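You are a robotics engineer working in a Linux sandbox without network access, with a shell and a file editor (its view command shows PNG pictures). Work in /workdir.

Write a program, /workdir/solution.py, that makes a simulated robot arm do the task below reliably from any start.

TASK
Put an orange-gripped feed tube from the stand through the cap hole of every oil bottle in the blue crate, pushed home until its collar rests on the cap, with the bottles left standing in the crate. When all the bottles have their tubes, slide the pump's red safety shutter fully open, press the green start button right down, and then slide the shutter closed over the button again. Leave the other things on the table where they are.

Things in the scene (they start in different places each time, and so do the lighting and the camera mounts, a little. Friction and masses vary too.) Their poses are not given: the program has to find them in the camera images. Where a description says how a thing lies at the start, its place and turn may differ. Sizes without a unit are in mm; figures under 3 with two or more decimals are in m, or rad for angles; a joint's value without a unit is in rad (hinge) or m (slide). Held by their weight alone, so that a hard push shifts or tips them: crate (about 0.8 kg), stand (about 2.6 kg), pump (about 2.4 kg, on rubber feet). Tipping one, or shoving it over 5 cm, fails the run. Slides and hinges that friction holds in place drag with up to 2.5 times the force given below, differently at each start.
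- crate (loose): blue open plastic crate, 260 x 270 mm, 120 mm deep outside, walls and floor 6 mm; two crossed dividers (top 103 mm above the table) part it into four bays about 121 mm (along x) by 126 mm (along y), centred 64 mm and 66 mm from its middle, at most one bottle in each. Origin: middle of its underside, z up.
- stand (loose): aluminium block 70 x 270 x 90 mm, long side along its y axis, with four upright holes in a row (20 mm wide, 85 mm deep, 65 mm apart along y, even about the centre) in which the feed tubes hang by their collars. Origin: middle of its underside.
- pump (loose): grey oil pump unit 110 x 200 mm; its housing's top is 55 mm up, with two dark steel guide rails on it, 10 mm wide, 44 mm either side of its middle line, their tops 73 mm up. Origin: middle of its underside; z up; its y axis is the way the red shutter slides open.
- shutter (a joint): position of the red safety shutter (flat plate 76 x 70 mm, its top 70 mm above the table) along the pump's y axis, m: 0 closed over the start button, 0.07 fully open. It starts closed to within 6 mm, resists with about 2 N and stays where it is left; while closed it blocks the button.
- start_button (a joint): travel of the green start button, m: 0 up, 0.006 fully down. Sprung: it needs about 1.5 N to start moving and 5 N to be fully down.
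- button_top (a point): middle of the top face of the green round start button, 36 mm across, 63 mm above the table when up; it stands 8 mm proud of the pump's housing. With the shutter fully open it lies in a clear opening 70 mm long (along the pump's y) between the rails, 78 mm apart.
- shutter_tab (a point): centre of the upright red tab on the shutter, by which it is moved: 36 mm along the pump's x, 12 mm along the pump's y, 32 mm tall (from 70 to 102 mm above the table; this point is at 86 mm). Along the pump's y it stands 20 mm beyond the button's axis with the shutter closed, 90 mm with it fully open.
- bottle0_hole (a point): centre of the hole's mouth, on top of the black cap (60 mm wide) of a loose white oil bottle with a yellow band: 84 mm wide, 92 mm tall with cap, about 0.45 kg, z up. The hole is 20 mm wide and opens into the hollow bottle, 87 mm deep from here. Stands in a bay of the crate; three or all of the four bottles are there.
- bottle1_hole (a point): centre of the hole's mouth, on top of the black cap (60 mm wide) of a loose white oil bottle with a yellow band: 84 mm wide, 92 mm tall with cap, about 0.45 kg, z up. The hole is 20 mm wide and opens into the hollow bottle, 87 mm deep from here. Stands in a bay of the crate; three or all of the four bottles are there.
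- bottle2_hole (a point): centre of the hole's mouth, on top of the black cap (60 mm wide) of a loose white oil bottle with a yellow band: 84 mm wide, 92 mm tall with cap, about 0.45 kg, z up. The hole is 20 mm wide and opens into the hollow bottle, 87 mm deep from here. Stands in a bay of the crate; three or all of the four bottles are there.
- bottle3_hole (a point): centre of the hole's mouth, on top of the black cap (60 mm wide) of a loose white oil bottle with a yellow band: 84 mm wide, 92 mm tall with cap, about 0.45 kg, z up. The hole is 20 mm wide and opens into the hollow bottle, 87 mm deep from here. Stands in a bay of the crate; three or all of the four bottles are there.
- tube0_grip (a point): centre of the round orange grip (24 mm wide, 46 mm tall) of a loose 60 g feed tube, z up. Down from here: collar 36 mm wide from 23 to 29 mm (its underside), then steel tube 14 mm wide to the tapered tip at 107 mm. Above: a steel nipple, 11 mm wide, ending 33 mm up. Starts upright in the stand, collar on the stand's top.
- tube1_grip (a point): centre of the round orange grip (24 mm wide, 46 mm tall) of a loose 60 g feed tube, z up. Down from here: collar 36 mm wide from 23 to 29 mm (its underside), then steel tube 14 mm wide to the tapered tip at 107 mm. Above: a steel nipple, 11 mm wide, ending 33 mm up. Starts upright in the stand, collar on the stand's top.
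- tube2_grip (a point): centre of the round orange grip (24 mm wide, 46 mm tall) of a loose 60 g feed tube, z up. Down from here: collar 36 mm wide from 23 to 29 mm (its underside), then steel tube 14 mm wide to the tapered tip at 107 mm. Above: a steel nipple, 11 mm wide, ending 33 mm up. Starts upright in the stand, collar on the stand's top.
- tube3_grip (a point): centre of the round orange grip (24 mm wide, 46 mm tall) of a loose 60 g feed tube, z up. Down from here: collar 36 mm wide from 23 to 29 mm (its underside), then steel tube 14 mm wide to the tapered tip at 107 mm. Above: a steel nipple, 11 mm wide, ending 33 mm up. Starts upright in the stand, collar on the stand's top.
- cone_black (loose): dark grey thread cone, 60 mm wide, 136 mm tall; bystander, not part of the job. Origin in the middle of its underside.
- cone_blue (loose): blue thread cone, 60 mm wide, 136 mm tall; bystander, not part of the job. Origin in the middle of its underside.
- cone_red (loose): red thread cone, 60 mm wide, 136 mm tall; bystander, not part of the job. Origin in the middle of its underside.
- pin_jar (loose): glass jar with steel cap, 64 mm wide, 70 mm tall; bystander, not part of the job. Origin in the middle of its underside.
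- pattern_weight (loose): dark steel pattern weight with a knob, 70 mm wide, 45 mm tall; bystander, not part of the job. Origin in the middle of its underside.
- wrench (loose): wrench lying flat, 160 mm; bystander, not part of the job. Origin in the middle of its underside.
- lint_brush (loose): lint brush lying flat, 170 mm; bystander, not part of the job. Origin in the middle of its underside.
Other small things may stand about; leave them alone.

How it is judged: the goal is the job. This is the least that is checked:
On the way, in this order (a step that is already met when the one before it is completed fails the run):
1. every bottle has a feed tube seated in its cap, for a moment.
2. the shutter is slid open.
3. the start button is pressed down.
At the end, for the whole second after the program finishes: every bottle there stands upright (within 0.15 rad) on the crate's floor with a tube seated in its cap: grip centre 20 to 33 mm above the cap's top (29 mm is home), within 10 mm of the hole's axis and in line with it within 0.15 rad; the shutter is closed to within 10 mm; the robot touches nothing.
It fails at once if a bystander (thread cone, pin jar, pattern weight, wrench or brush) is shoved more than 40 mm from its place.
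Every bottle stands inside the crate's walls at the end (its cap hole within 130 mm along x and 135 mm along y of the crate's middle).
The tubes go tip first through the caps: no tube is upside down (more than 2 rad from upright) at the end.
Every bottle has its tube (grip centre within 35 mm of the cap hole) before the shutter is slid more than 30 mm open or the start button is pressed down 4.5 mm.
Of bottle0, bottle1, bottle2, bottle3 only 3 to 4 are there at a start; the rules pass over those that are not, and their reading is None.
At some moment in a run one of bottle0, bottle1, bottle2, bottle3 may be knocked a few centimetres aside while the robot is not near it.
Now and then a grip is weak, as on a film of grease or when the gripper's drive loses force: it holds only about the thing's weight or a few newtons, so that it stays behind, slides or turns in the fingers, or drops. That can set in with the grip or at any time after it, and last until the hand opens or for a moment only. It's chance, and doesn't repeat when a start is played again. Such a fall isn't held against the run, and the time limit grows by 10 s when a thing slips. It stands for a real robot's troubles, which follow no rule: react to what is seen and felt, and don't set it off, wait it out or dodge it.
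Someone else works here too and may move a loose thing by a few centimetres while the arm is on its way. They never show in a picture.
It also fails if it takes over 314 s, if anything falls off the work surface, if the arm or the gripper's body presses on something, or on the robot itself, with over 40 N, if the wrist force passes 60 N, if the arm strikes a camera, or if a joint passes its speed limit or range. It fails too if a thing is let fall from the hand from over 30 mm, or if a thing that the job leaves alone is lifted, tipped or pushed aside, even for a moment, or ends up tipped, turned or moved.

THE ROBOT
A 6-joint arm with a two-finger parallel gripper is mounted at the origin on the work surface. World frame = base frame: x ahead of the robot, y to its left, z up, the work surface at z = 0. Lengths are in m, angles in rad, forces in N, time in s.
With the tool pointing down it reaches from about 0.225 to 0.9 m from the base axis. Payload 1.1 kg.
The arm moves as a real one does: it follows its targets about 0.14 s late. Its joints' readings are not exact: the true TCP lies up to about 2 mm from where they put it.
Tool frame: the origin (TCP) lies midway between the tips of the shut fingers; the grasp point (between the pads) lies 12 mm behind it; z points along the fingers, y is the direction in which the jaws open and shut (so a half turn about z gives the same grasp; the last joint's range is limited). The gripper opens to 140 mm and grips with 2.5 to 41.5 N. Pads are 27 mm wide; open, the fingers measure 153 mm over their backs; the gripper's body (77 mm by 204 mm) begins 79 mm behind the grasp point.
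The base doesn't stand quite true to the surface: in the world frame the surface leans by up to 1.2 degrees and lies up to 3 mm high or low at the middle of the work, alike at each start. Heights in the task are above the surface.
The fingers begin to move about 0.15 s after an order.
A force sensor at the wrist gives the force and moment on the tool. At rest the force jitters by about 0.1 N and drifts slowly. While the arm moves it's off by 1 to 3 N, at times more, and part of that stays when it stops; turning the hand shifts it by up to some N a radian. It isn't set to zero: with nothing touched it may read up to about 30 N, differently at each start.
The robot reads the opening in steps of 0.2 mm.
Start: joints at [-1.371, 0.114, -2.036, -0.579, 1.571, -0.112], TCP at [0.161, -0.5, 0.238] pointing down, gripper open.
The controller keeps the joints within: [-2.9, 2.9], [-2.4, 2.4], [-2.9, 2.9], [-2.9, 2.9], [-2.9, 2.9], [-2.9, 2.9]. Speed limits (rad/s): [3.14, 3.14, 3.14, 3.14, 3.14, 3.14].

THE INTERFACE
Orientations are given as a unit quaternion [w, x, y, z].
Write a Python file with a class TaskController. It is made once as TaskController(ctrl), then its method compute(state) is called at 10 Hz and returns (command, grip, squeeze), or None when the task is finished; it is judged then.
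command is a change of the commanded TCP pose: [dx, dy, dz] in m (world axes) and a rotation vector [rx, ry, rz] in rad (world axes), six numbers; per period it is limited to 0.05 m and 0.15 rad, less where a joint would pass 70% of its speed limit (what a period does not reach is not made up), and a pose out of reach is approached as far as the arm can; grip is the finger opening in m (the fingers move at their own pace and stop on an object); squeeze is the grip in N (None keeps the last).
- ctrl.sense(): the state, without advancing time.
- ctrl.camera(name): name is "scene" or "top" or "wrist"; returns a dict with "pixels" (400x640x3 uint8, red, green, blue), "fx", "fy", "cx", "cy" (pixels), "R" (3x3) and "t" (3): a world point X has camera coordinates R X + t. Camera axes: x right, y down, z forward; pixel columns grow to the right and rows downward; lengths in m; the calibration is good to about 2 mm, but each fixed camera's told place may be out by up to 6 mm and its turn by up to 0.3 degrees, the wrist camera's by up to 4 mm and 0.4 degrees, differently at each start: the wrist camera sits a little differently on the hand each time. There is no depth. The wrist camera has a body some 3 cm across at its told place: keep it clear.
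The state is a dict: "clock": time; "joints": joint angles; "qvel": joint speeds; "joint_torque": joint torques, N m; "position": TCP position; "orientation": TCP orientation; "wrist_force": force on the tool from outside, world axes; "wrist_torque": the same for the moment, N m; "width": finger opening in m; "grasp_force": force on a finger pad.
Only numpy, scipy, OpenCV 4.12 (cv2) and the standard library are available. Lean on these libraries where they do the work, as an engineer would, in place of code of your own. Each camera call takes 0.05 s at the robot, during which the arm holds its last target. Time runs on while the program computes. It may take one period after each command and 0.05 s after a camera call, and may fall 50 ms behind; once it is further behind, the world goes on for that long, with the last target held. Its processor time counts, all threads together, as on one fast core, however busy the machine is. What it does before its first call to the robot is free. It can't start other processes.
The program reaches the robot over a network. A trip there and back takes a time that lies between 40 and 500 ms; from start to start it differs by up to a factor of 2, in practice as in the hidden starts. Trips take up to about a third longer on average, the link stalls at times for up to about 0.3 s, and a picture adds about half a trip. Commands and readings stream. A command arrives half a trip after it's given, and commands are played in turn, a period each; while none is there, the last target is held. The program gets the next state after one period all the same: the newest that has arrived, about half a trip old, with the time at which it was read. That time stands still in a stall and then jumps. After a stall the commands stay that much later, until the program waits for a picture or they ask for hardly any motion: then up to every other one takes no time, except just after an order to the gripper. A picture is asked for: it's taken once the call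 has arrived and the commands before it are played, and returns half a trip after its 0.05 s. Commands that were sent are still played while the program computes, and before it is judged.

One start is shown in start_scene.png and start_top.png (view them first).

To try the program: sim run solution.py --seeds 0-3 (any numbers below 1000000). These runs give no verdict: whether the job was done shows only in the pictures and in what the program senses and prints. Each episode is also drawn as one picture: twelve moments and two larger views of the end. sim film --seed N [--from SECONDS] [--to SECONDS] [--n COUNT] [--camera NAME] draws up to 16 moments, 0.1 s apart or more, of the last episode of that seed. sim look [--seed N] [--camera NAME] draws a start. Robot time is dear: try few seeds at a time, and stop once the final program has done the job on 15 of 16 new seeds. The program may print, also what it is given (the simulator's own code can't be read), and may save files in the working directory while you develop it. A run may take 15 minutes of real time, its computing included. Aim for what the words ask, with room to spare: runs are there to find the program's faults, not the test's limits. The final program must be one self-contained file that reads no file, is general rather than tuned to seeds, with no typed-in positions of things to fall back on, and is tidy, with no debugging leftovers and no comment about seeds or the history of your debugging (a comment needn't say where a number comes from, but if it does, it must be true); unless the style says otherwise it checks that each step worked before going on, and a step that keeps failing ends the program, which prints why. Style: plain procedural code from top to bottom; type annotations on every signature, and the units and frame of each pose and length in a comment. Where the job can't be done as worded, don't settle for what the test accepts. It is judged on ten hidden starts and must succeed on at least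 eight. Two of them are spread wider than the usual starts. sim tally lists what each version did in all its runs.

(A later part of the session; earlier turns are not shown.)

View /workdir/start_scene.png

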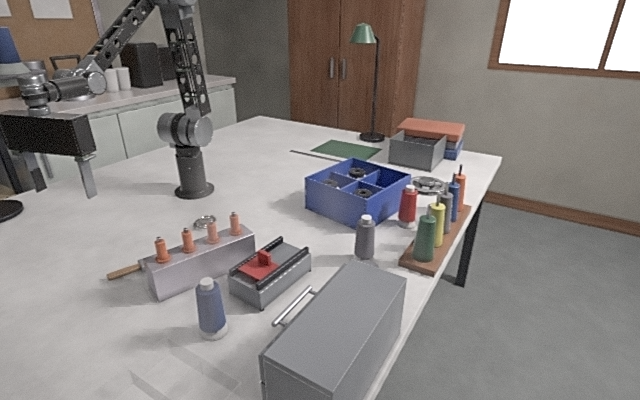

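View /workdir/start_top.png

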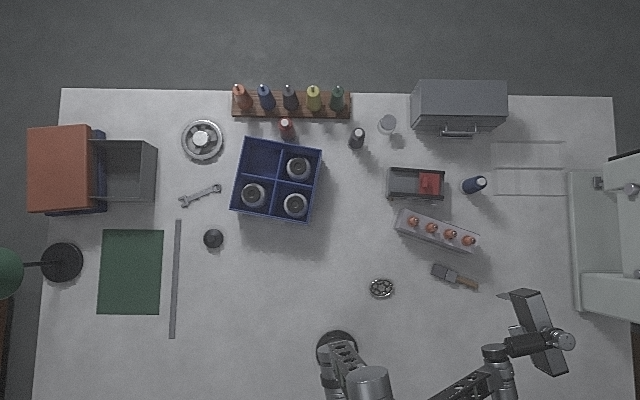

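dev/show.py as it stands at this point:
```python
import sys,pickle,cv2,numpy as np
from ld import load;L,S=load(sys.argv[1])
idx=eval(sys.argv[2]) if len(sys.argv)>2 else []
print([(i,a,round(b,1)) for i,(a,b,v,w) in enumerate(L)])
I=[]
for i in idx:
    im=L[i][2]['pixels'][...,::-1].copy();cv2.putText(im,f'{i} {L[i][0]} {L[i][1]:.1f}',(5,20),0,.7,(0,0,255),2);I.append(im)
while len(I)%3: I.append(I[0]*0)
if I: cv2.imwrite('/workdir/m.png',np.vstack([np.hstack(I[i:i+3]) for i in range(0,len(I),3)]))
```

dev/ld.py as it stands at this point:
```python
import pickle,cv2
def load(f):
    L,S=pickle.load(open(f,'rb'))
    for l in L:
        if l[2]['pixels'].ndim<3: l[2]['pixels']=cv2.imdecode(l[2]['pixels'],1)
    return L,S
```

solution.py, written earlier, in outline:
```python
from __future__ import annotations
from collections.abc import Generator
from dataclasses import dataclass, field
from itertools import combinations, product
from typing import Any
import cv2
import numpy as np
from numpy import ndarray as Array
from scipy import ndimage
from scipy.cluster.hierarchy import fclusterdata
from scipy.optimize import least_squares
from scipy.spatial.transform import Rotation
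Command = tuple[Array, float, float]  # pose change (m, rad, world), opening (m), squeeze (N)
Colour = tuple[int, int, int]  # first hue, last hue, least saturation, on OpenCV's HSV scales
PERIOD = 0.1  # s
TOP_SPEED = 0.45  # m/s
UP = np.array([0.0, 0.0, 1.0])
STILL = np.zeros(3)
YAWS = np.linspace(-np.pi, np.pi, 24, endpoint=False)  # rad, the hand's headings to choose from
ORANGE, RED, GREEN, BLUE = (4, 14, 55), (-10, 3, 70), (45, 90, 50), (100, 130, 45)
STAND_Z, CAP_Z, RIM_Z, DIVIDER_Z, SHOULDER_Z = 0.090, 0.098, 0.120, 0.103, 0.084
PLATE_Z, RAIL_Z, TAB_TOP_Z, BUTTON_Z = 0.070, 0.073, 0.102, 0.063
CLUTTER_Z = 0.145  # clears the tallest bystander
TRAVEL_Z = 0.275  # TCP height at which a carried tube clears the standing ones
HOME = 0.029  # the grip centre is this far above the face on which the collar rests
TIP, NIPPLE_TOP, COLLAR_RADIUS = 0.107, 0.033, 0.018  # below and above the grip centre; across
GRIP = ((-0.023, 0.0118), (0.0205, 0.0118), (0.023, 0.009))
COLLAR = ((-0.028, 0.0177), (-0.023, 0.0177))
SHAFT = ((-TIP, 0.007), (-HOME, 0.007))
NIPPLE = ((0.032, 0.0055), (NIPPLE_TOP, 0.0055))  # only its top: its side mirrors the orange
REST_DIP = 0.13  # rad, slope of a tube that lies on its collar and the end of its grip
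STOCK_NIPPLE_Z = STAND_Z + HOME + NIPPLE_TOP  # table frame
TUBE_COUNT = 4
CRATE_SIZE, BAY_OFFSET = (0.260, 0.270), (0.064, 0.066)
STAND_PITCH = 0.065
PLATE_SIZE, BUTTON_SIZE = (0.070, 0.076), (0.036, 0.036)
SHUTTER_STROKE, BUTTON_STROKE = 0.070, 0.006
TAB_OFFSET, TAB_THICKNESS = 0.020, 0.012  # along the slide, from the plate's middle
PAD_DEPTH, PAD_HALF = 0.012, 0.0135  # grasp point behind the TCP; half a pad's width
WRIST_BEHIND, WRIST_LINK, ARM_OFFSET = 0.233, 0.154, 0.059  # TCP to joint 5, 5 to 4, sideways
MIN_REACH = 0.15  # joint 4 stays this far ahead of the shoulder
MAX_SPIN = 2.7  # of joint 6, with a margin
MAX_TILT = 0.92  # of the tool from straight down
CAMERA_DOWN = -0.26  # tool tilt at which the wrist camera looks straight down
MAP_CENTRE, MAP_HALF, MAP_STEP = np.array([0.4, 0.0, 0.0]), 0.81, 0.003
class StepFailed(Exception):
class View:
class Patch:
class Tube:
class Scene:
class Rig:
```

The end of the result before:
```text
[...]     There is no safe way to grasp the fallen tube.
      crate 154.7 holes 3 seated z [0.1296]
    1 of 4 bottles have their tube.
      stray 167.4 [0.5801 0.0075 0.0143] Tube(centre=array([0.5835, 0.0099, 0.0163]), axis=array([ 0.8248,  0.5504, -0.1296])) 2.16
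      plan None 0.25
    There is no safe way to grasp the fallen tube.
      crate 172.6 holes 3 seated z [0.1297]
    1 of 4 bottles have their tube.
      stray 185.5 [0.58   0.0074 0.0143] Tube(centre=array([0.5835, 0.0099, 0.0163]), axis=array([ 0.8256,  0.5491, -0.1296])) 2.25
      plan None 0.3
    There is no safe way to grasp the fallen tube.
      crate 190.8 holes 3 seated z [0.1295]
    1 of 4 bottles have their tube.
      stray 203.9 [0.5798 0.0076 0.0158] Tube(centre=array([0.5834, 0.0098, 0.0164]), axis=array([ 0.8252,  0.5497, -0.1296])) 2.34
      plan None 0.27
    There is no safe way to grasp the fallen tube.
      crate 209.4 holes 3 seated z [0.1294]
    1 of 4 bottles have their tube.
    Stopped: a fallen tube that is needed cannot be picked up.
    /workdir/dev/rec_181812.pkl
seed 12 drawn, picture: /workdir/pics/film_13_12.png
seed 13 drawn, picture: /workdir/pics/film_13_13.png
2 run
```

```bash
cd /workdir; python3 dev/show.py dev/rec_180477.pkl "[i for i,l in enumerate(L) if 52<l[1]<66][:6]" >/dev/null; mv m.png m2.png; python3 dev/show.py dev/rec_181812.pkl "[i for i,l in enumerate(L) if 52<l[1]<72 or 143<l[1]<150][:12]" > /dev/null; python3 -c "
import sys;sys.path.insert(0,'dev')
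from ld import load
L,S=load('dev/rec_180477.pkl')
for s in S:
  if 65<s['clock']<67.5: print(s['clock'],s['position'].round(3),s['width'],s['wrist_force'].round(1),s['wrist_torque'].round(2))"
```

View /workdir/m2.png

View /workdir/m.png

```text
65.0083 [ 0.548 -0.069  0.058] 0.041925 [ 3.  11.5 -2.9] [-0.4   0.21  0.43]
65.0917 [ 0.548 -0.069  0.056] 0.041925 [ 2.9 11.8 -2.9] [-0.4   0.21  0.42]
65.2167 [ 0.548 -0.069  0.052] 0.041925 [ 3.3 11.5 -2.6] [-0.4   0.22  0.43]
65.3167 [ 0.548 -0.069  0.05 ] 0.041925 [ 3.  12.1 -2.9] [-0.41  0.22  0.44]
65.4167 [ 0.548 -0.069  0.047] 0.041925 [ 3.3 11.2 -2.7] [-0.4   0.22  0.42]
65.525 [ 0.548 -0.069  0.045] 0.041925 [ 3.  11.5 -2.8] [-0.4   0.23  0.43]
65.6083 [ 0.548 -0.069  0.044] 0.041925 [ 3.6 11.4 -3.1] [-0.41  0.24  0.43]
65.6917 [ 0.548 -0.069  0.044] 0.041925 [ 3.2 11.6 -2.6] [-0.41  0.24  0.43]
65.8 [ 0.548 -0.069  0.044] 0.041925 [ 3.2 11.7 -2.5] [-0.41  0.22  0.43]
65.9083 [ 0.548 -0.07   0.043] 0.041925 [ 3.1 11.5 -2.3] [-0.41  0.22  0.42]
66.0083 [ 0.549 -0.07   0.041] 0.041925 [ 3.3 11.9 -2.8] [-0.41  0.22  0.43]
66.1 [ 0.548 -0.07   0.039] 0.041925 [ 3.  11.4 -2.8] [-0.39  0.23  0.42]
66.225 [ 0.548 -0.07   0.035] 0.041925 [ 3.7 11.8 -2.7] [-0.42  0.22  0.44]
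66.3167 [ 0.549 -0.07   0.033] 0.041925 [ 0.4 12.3  5.5] [-0.15  0.59  0.51]
66.3917 [ 0.55  -0.07   0.033] 0.041925 [-2.5 12.  11.8] [0.02 0.83 0.56]
66.5167 [ 0.552 -0.071  0.033] 0.041925 [-8.1 12.7 25.5] [0.43 1.38 0.66]
66.6 [ 0.554 -0.071  0.033] 0.041925 [-2.7 13.6 21.7] [0.36 0.81 0.57]
66.7167 [ 0.552 -0.071  0.033] 0.041925 [ 4.6 11.6  0.9] [-0.34  0.05  0.39]
66.8083 [ 0.548 -0.07   0.035] 0.041925 [ 1.9 11.7 -3.3] [-0.4   0.25  0.43]
66.925 [ 0.546 -0.07   0.05 ] 0.041925 [ 1.2 11.5 -3. ] [-0.38  0.22  0.42]
67.025 [ 0.546 -0.07   0.072] 0.041925 [ 3.6 12.2 -2.2] [-0.38  0.22  0.43]
67.125 [ 0.547 -0.07   0.099] 0.041925 [ 3.5 11.5 -2.5] [-0.39  0.22  0.42]
67.2167 [ 0.547 -0.07   0.128] 0.041925 [ 2.4 11.7 -5.2] [-0.41  0.21  0.44]
67.3083 [ 0.547 -0.07   0.158] 0.041925 [ 2.6 10.8 -2.2] [-0.4   0.24  0.43]
67.425 [ 0.548 -0.07   0.195] 0.041925 [ 2.3 11.8 -0.7] [-0.41  0.23  0.43]
```

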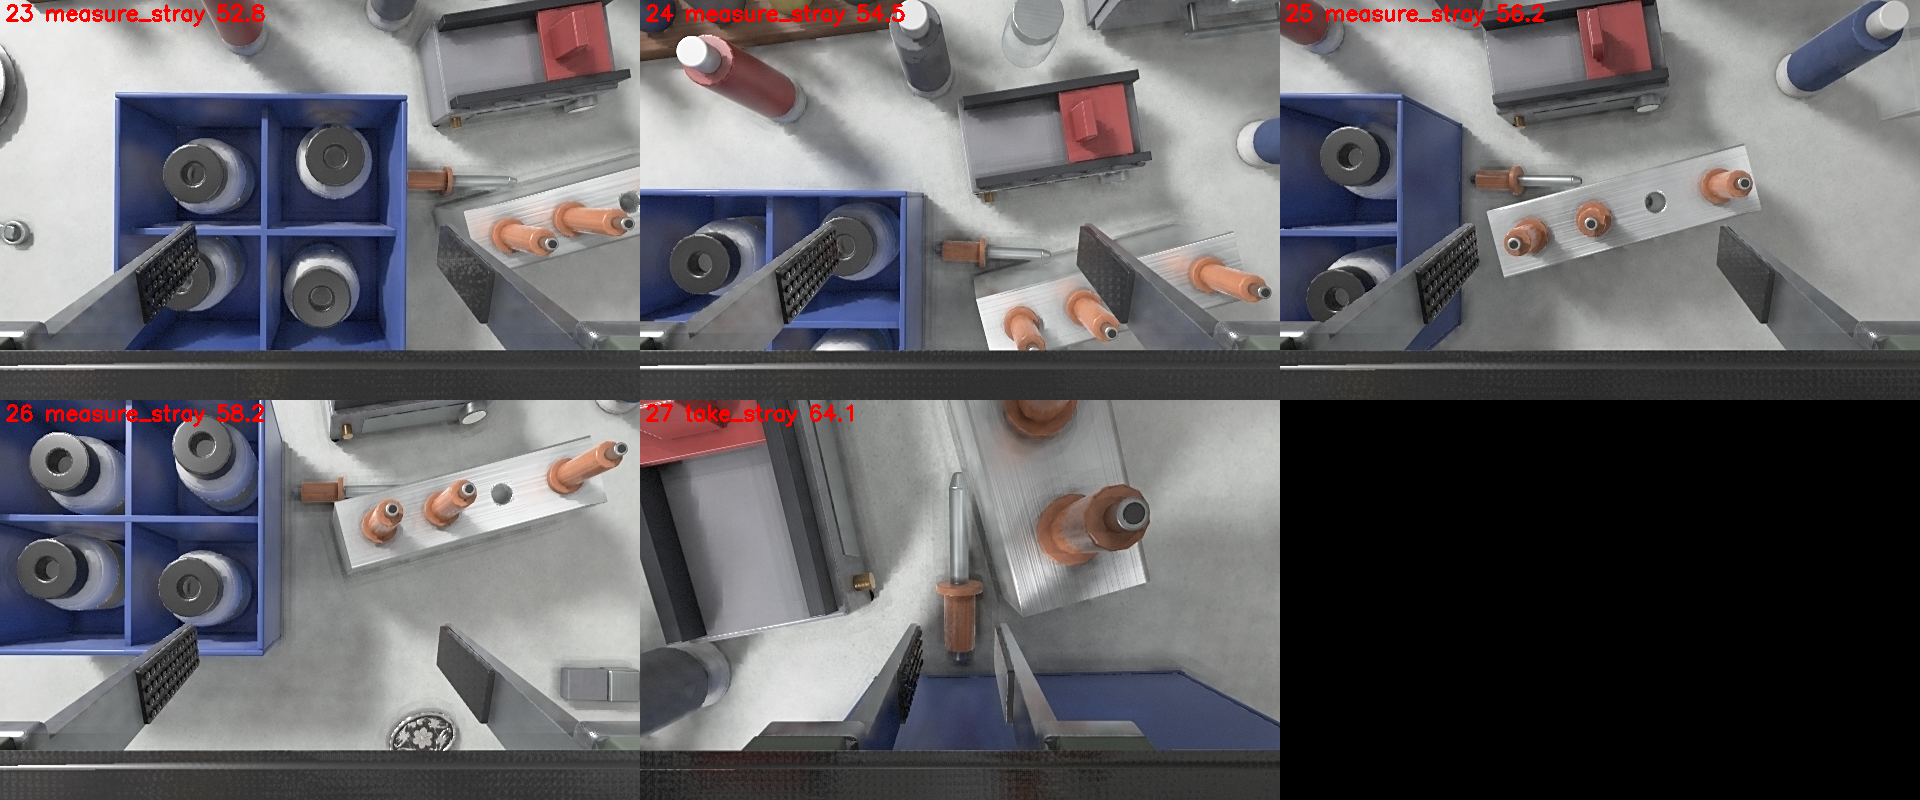

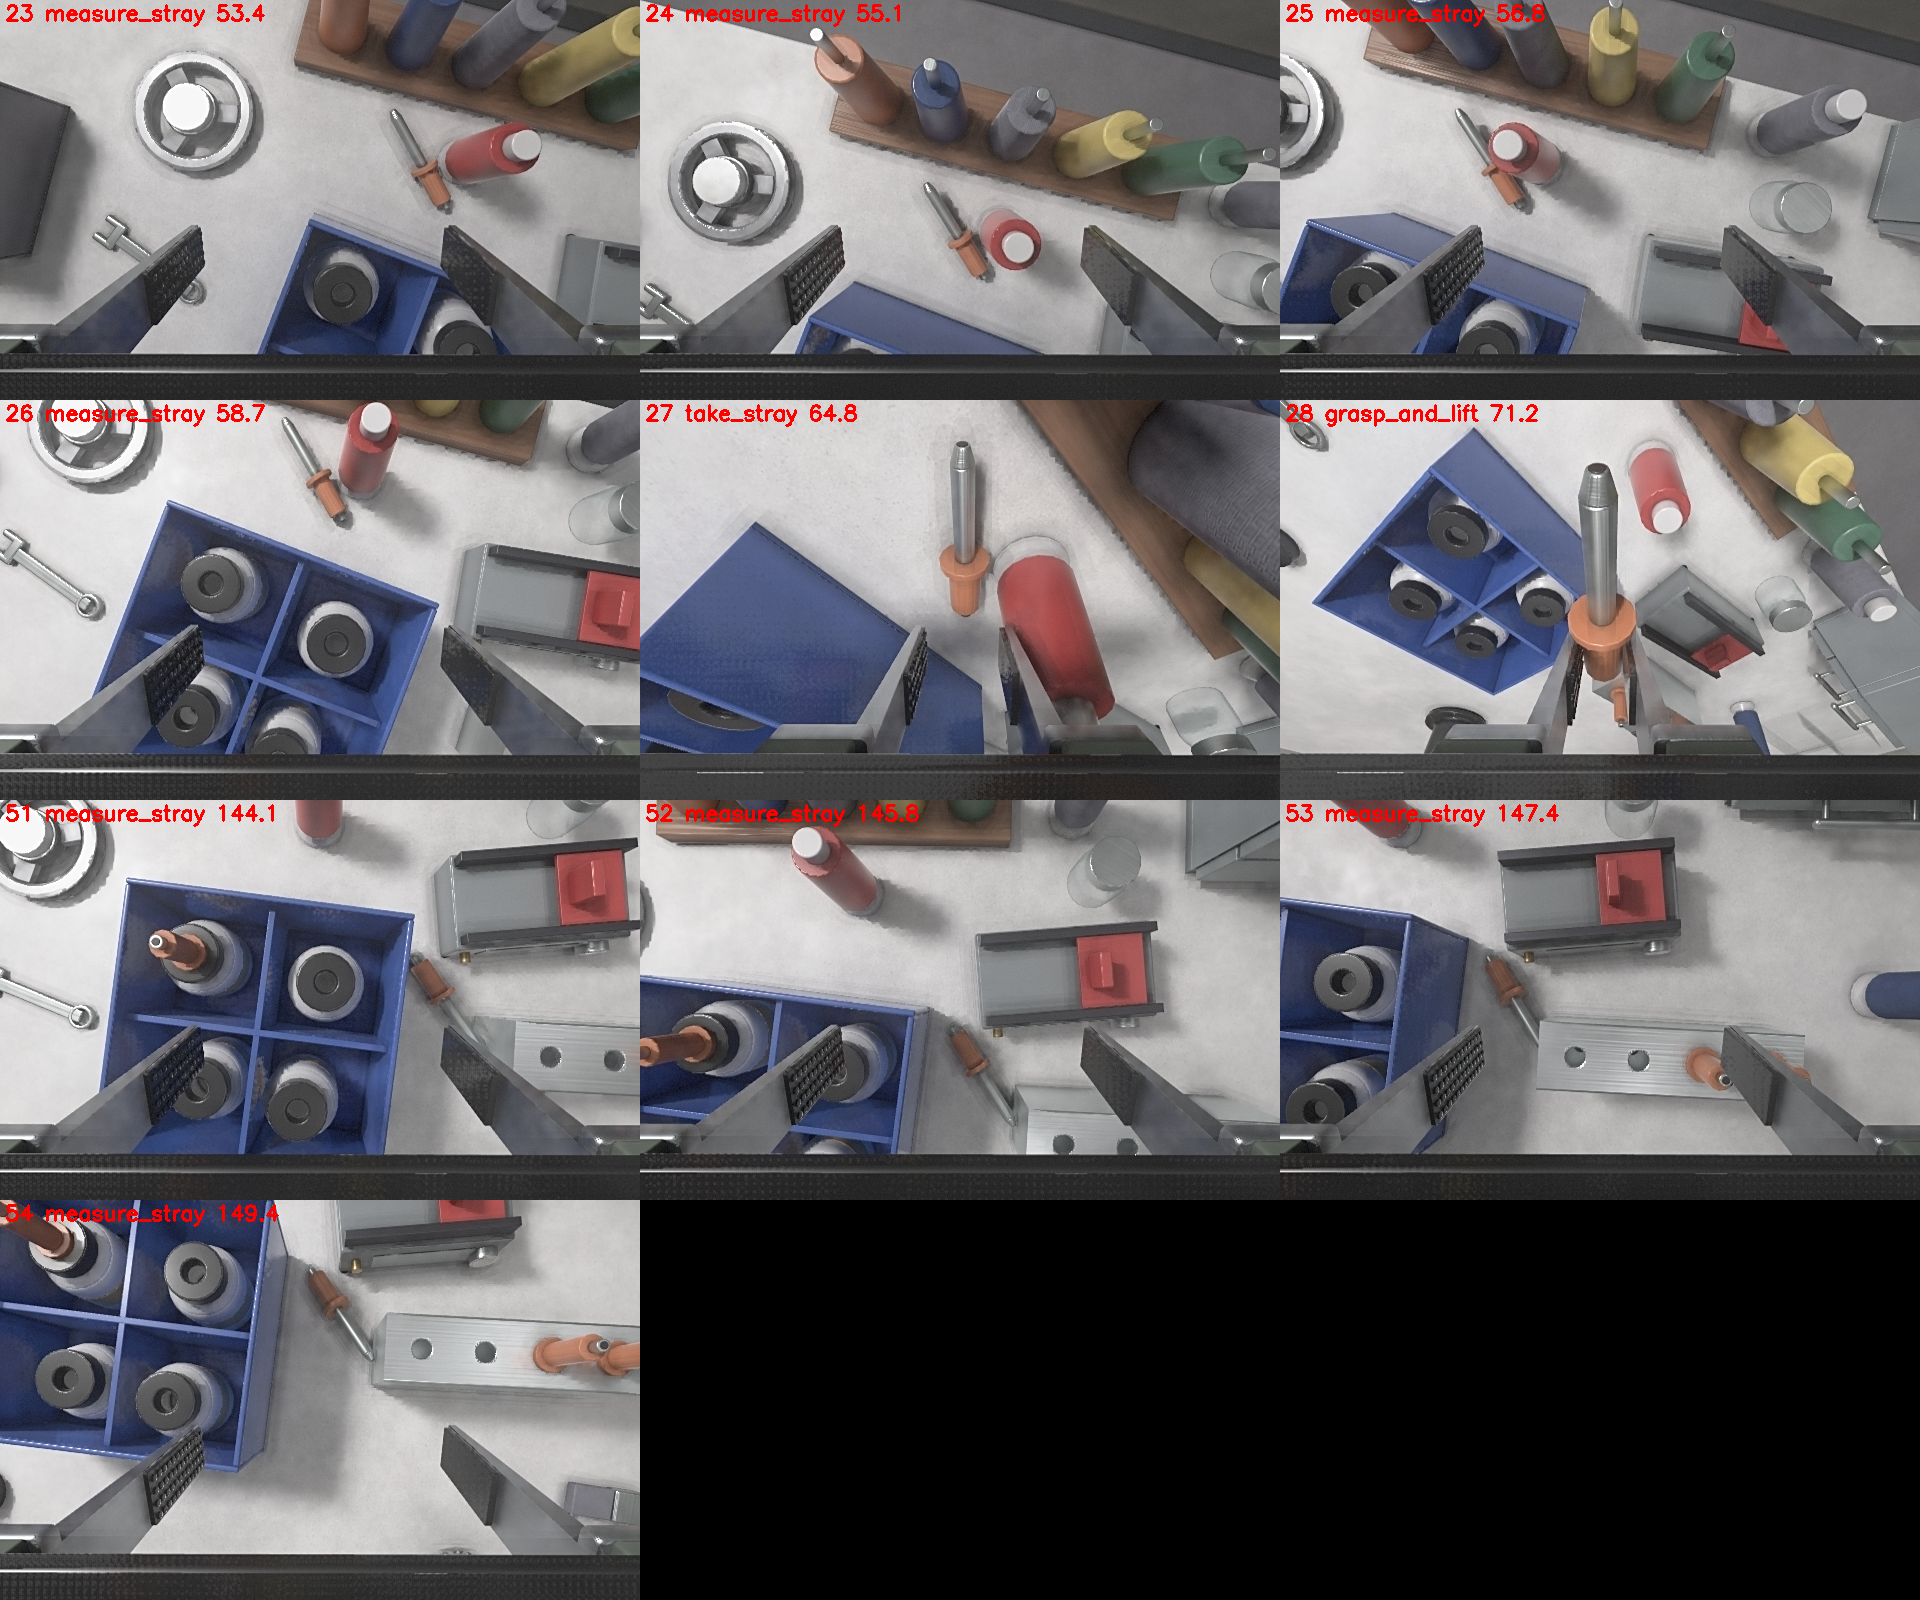

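```bash
cd /workdir; cat > dev/a11.py <<'E'
import sys;sys.path.insert(0,'/workdir')
from solution import *
import solution as so
from ld import load
np.set_printoptions(precision=4,suppress=True,linewidth=170)
for f in ('dev/rec_180477.pkl','dev/rec_181812.pkl'):
    L,S=load(f)
    V=lambda i:View(*[L[i][2][k] for k in('pixels','K','R','t')])
    so.picture=lambda r,n:V(0)
    try: next(survey_table(None))
    except StopIteration as e: sc=e.value
    print(sc.crate)
    for i,l in enumerate(L[:24]):
        if l[0]=='survey_crate': print(i,best_sized(find_patches(V(i),BLUE,sc.crate.centre,.26,.001),CRATE_SIZE))
    it=iter(range(1,11))
    def la(*a): return V(next(it));yield
    so.look_at=la
    def lk(r): return;yield
    so.look=lk
    ls=least_squares
    def spy(*a,**k):
        r=ls(*a,**k)
        if len(r.x)>9: print(r.x[:9]*1000,r.fun.std());print(r.fun[:-9].reshape(-1,2).T.round(1))
        return r
    so.least_squares=spy
    import types
    list(calibrate(types.SimpleNamespace(),sc))
E
python3 dev/a11.py; python3 dev/show.py dev/rec_180477.pkl "[3,4,5,6,7,8,9,17,18]" >/dev/null
```

View /workdir/m.png

```text
Patch(centre=array([0.5167, 0.1234, 0.12  ]), size=array([0.2674, 0.2736]), yaw=np.float64(3.022163727137408))
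12 Patch(centre=array([0.5188, 0.1298, 0.12  ]), size=array([0.264 , 0.2908]), yaw=np.float64(3.0079403163875122))
13 Patch(centre=array([0.5188, 0.1193, 0.12  ]), size=array([0.2622, 0.2705]), yaw=np.float64(2.996550908511625))
18 Patch(centre=array([0.5184, 0.1341, 0.12  ]), size=array([0.2653, 0.2995]), yaw=np.float64(3.0090411340240966))
19 Patch(centre=array([0.5186, 0.1193, 0.12  ]), size=array([0.2615, 0.2709]), yaw=np.float64(2.996780206681481))
[ 0.5159 -1.0954 -3.3634  1.6954 -5.2739 -0.1546 -5.8511 -0.6987 -2.9845] 0.18275189587145488
[[-0.   0.1  0.1  0.  -0.1 -0.2 -0.2 -0.2  0.   0.1  0.1  0.   0.   0.1  0.   0.  -0.   0.   0.1  0.1 -0.1  0.1  0.1 -0.3 -0.2 -0.3 -0.2  0.4  0.1  0.1 -0.   0.  -0.3
   0.4  0.6 -0.1 -0.2 -0.1 -0.1]
 [-0.1  0.   0.  -0.1  0.1  0.1  0.1  0.1 -0.1 -0.1 -0.3 -0.3  0.   0.   0.1  0.2  0.1 -0.1  0.   0.  -0.2  0.2 -0.4 -0.2  0.1 -0.2 -0.2  0.4  0.4  0.4  0.2 -0.4  0.1
   0.2  0.   0.  -0.2 -0.1 -0.1]]
[ 0.3787 -1.2485 -3.1934  1.273  -4.8249  0.0298 -6.1402 -2.8056 -4.0023] 0.18746530358276348
[[-0.   0.1  0.   0.  -0.1 -0.1 -0.1 -0.1  0.   0.1  0.1  0.   0.   0.1  0.  -0.1 -0.   0.   0.1  0.1 -0.1  0.1  0.1 -0.2 -0.1 -0.3 -0.1  0.5  0.   0.1  0.1  0.1 -0.3
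   0.4  0.7 -0.1 -0.2 -0.1 -0. ]
 [-0.   0.   0.  -0.1  0.   0.   0.1  0.1 -0.  -0.1 -0.3 -0.3 -0.   0.   0.1  0.2  0.1 -0.1  0.   0.  -0.1  0.1 -0.4 -0.2  0.1 -0.2 -0.2  0.5  0.4  0.4  0.2 -0.5  0.1
   0.2 -0.   0.  -0.1 -0.1 -0.1]]
Patch(centre=array([0.5228, 0.2056, 0.12  ]), size=array([0.2644, 0.2723]), yaw=np.float64(3.045118844153346))
12 Patch(centre=array([0.521 , 0.2027, 0.12  ]), size=array([0.2598, 0.2696]), yaw=np.float64(3.044339470060334))
13 Patch(centre=array([0.5214, 0.203 , 0.12  ]), size=array([0.2609, 0.2699]), yaw=np.float64(3.045118844153346))
18 Patch(centre=array([0.521 , 0.2028, 0.12  ]), size=array([0.2599, 0.2695]), yaw=np.float64(3.0438656937024087))
19 Patch(centre=array([0.5211, 0.2027, 0.12  ]), size=array([0.2602, 0.2697]), yaw=np.float64(3.0446751615157384))
[ 1.5921 -0.1252 -1.9799  3.8651  2.2003  0.2815 -6.6366 -7.6694 -6.1417] 0.12847013769759888
[[ 0.1  0.1  0.   0.1 -0.1 -0.1 -0.1  0.  -0.  -0.   0.1  0.1  0.1  0.1  0.1 -0.   0.1 -0.   0.  -0.   0.1  0.  -0.2 -0.1 -0.4  0.2 -0.2 -0.1  0.3 -0.   0.  -0.1  0.
  -0.2  0.3 -0.2 -0.1 -0.1]
 [ 0.   0.1  0.1  0.   0.   0.1  0.1  0.1  0.  -0.1 -0.2 -0.2 -0.1 -0.1  0.1  0.  -0.  -0.  -0.1 -0.1 -0.   0.1 -0.1  0.2  0.2 -0.  -0.  -0.2  0.3  0.   0.2  0.  -0.2
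  -0.  -0.2 -0.1  0.1 -0.1]]
[ 1.6175 -0.1372 -1.9204  3.837   2.107   0.3153 -6.7228 -7.9714 -6.2793] 0.12906384161390802
[[ 0.1  0.1  0.   0.1 -0.1 -0.1 -0.   0.  -0.  -0.   0.1  0.1  0.1  0.1  0.  -0.1  0.1 -0.   0.   0.   0.1  0.  -0.2 -0.1 -0.4  0.2 -0.2 -0.1  0.3 -0.   0.1 -0.1  0.
  -0.1  0.3 -0.2 -0.1 -0.1]
 [ 0.   0.1  0.1  0.   0.   0.1  0.1  0.1  0.  -0.1 -0.2 -0.2 -0.1 -0.1  0.1  0.   0.  -0.  -0.1 -0.1 -0.   0.1 -0.1  0.2  0.3 -0.   0.  -0.2  0.4  0.   0.2  0.  -0.2
  -0.  -0.1 -0.1  0.1 -0.1]]
```

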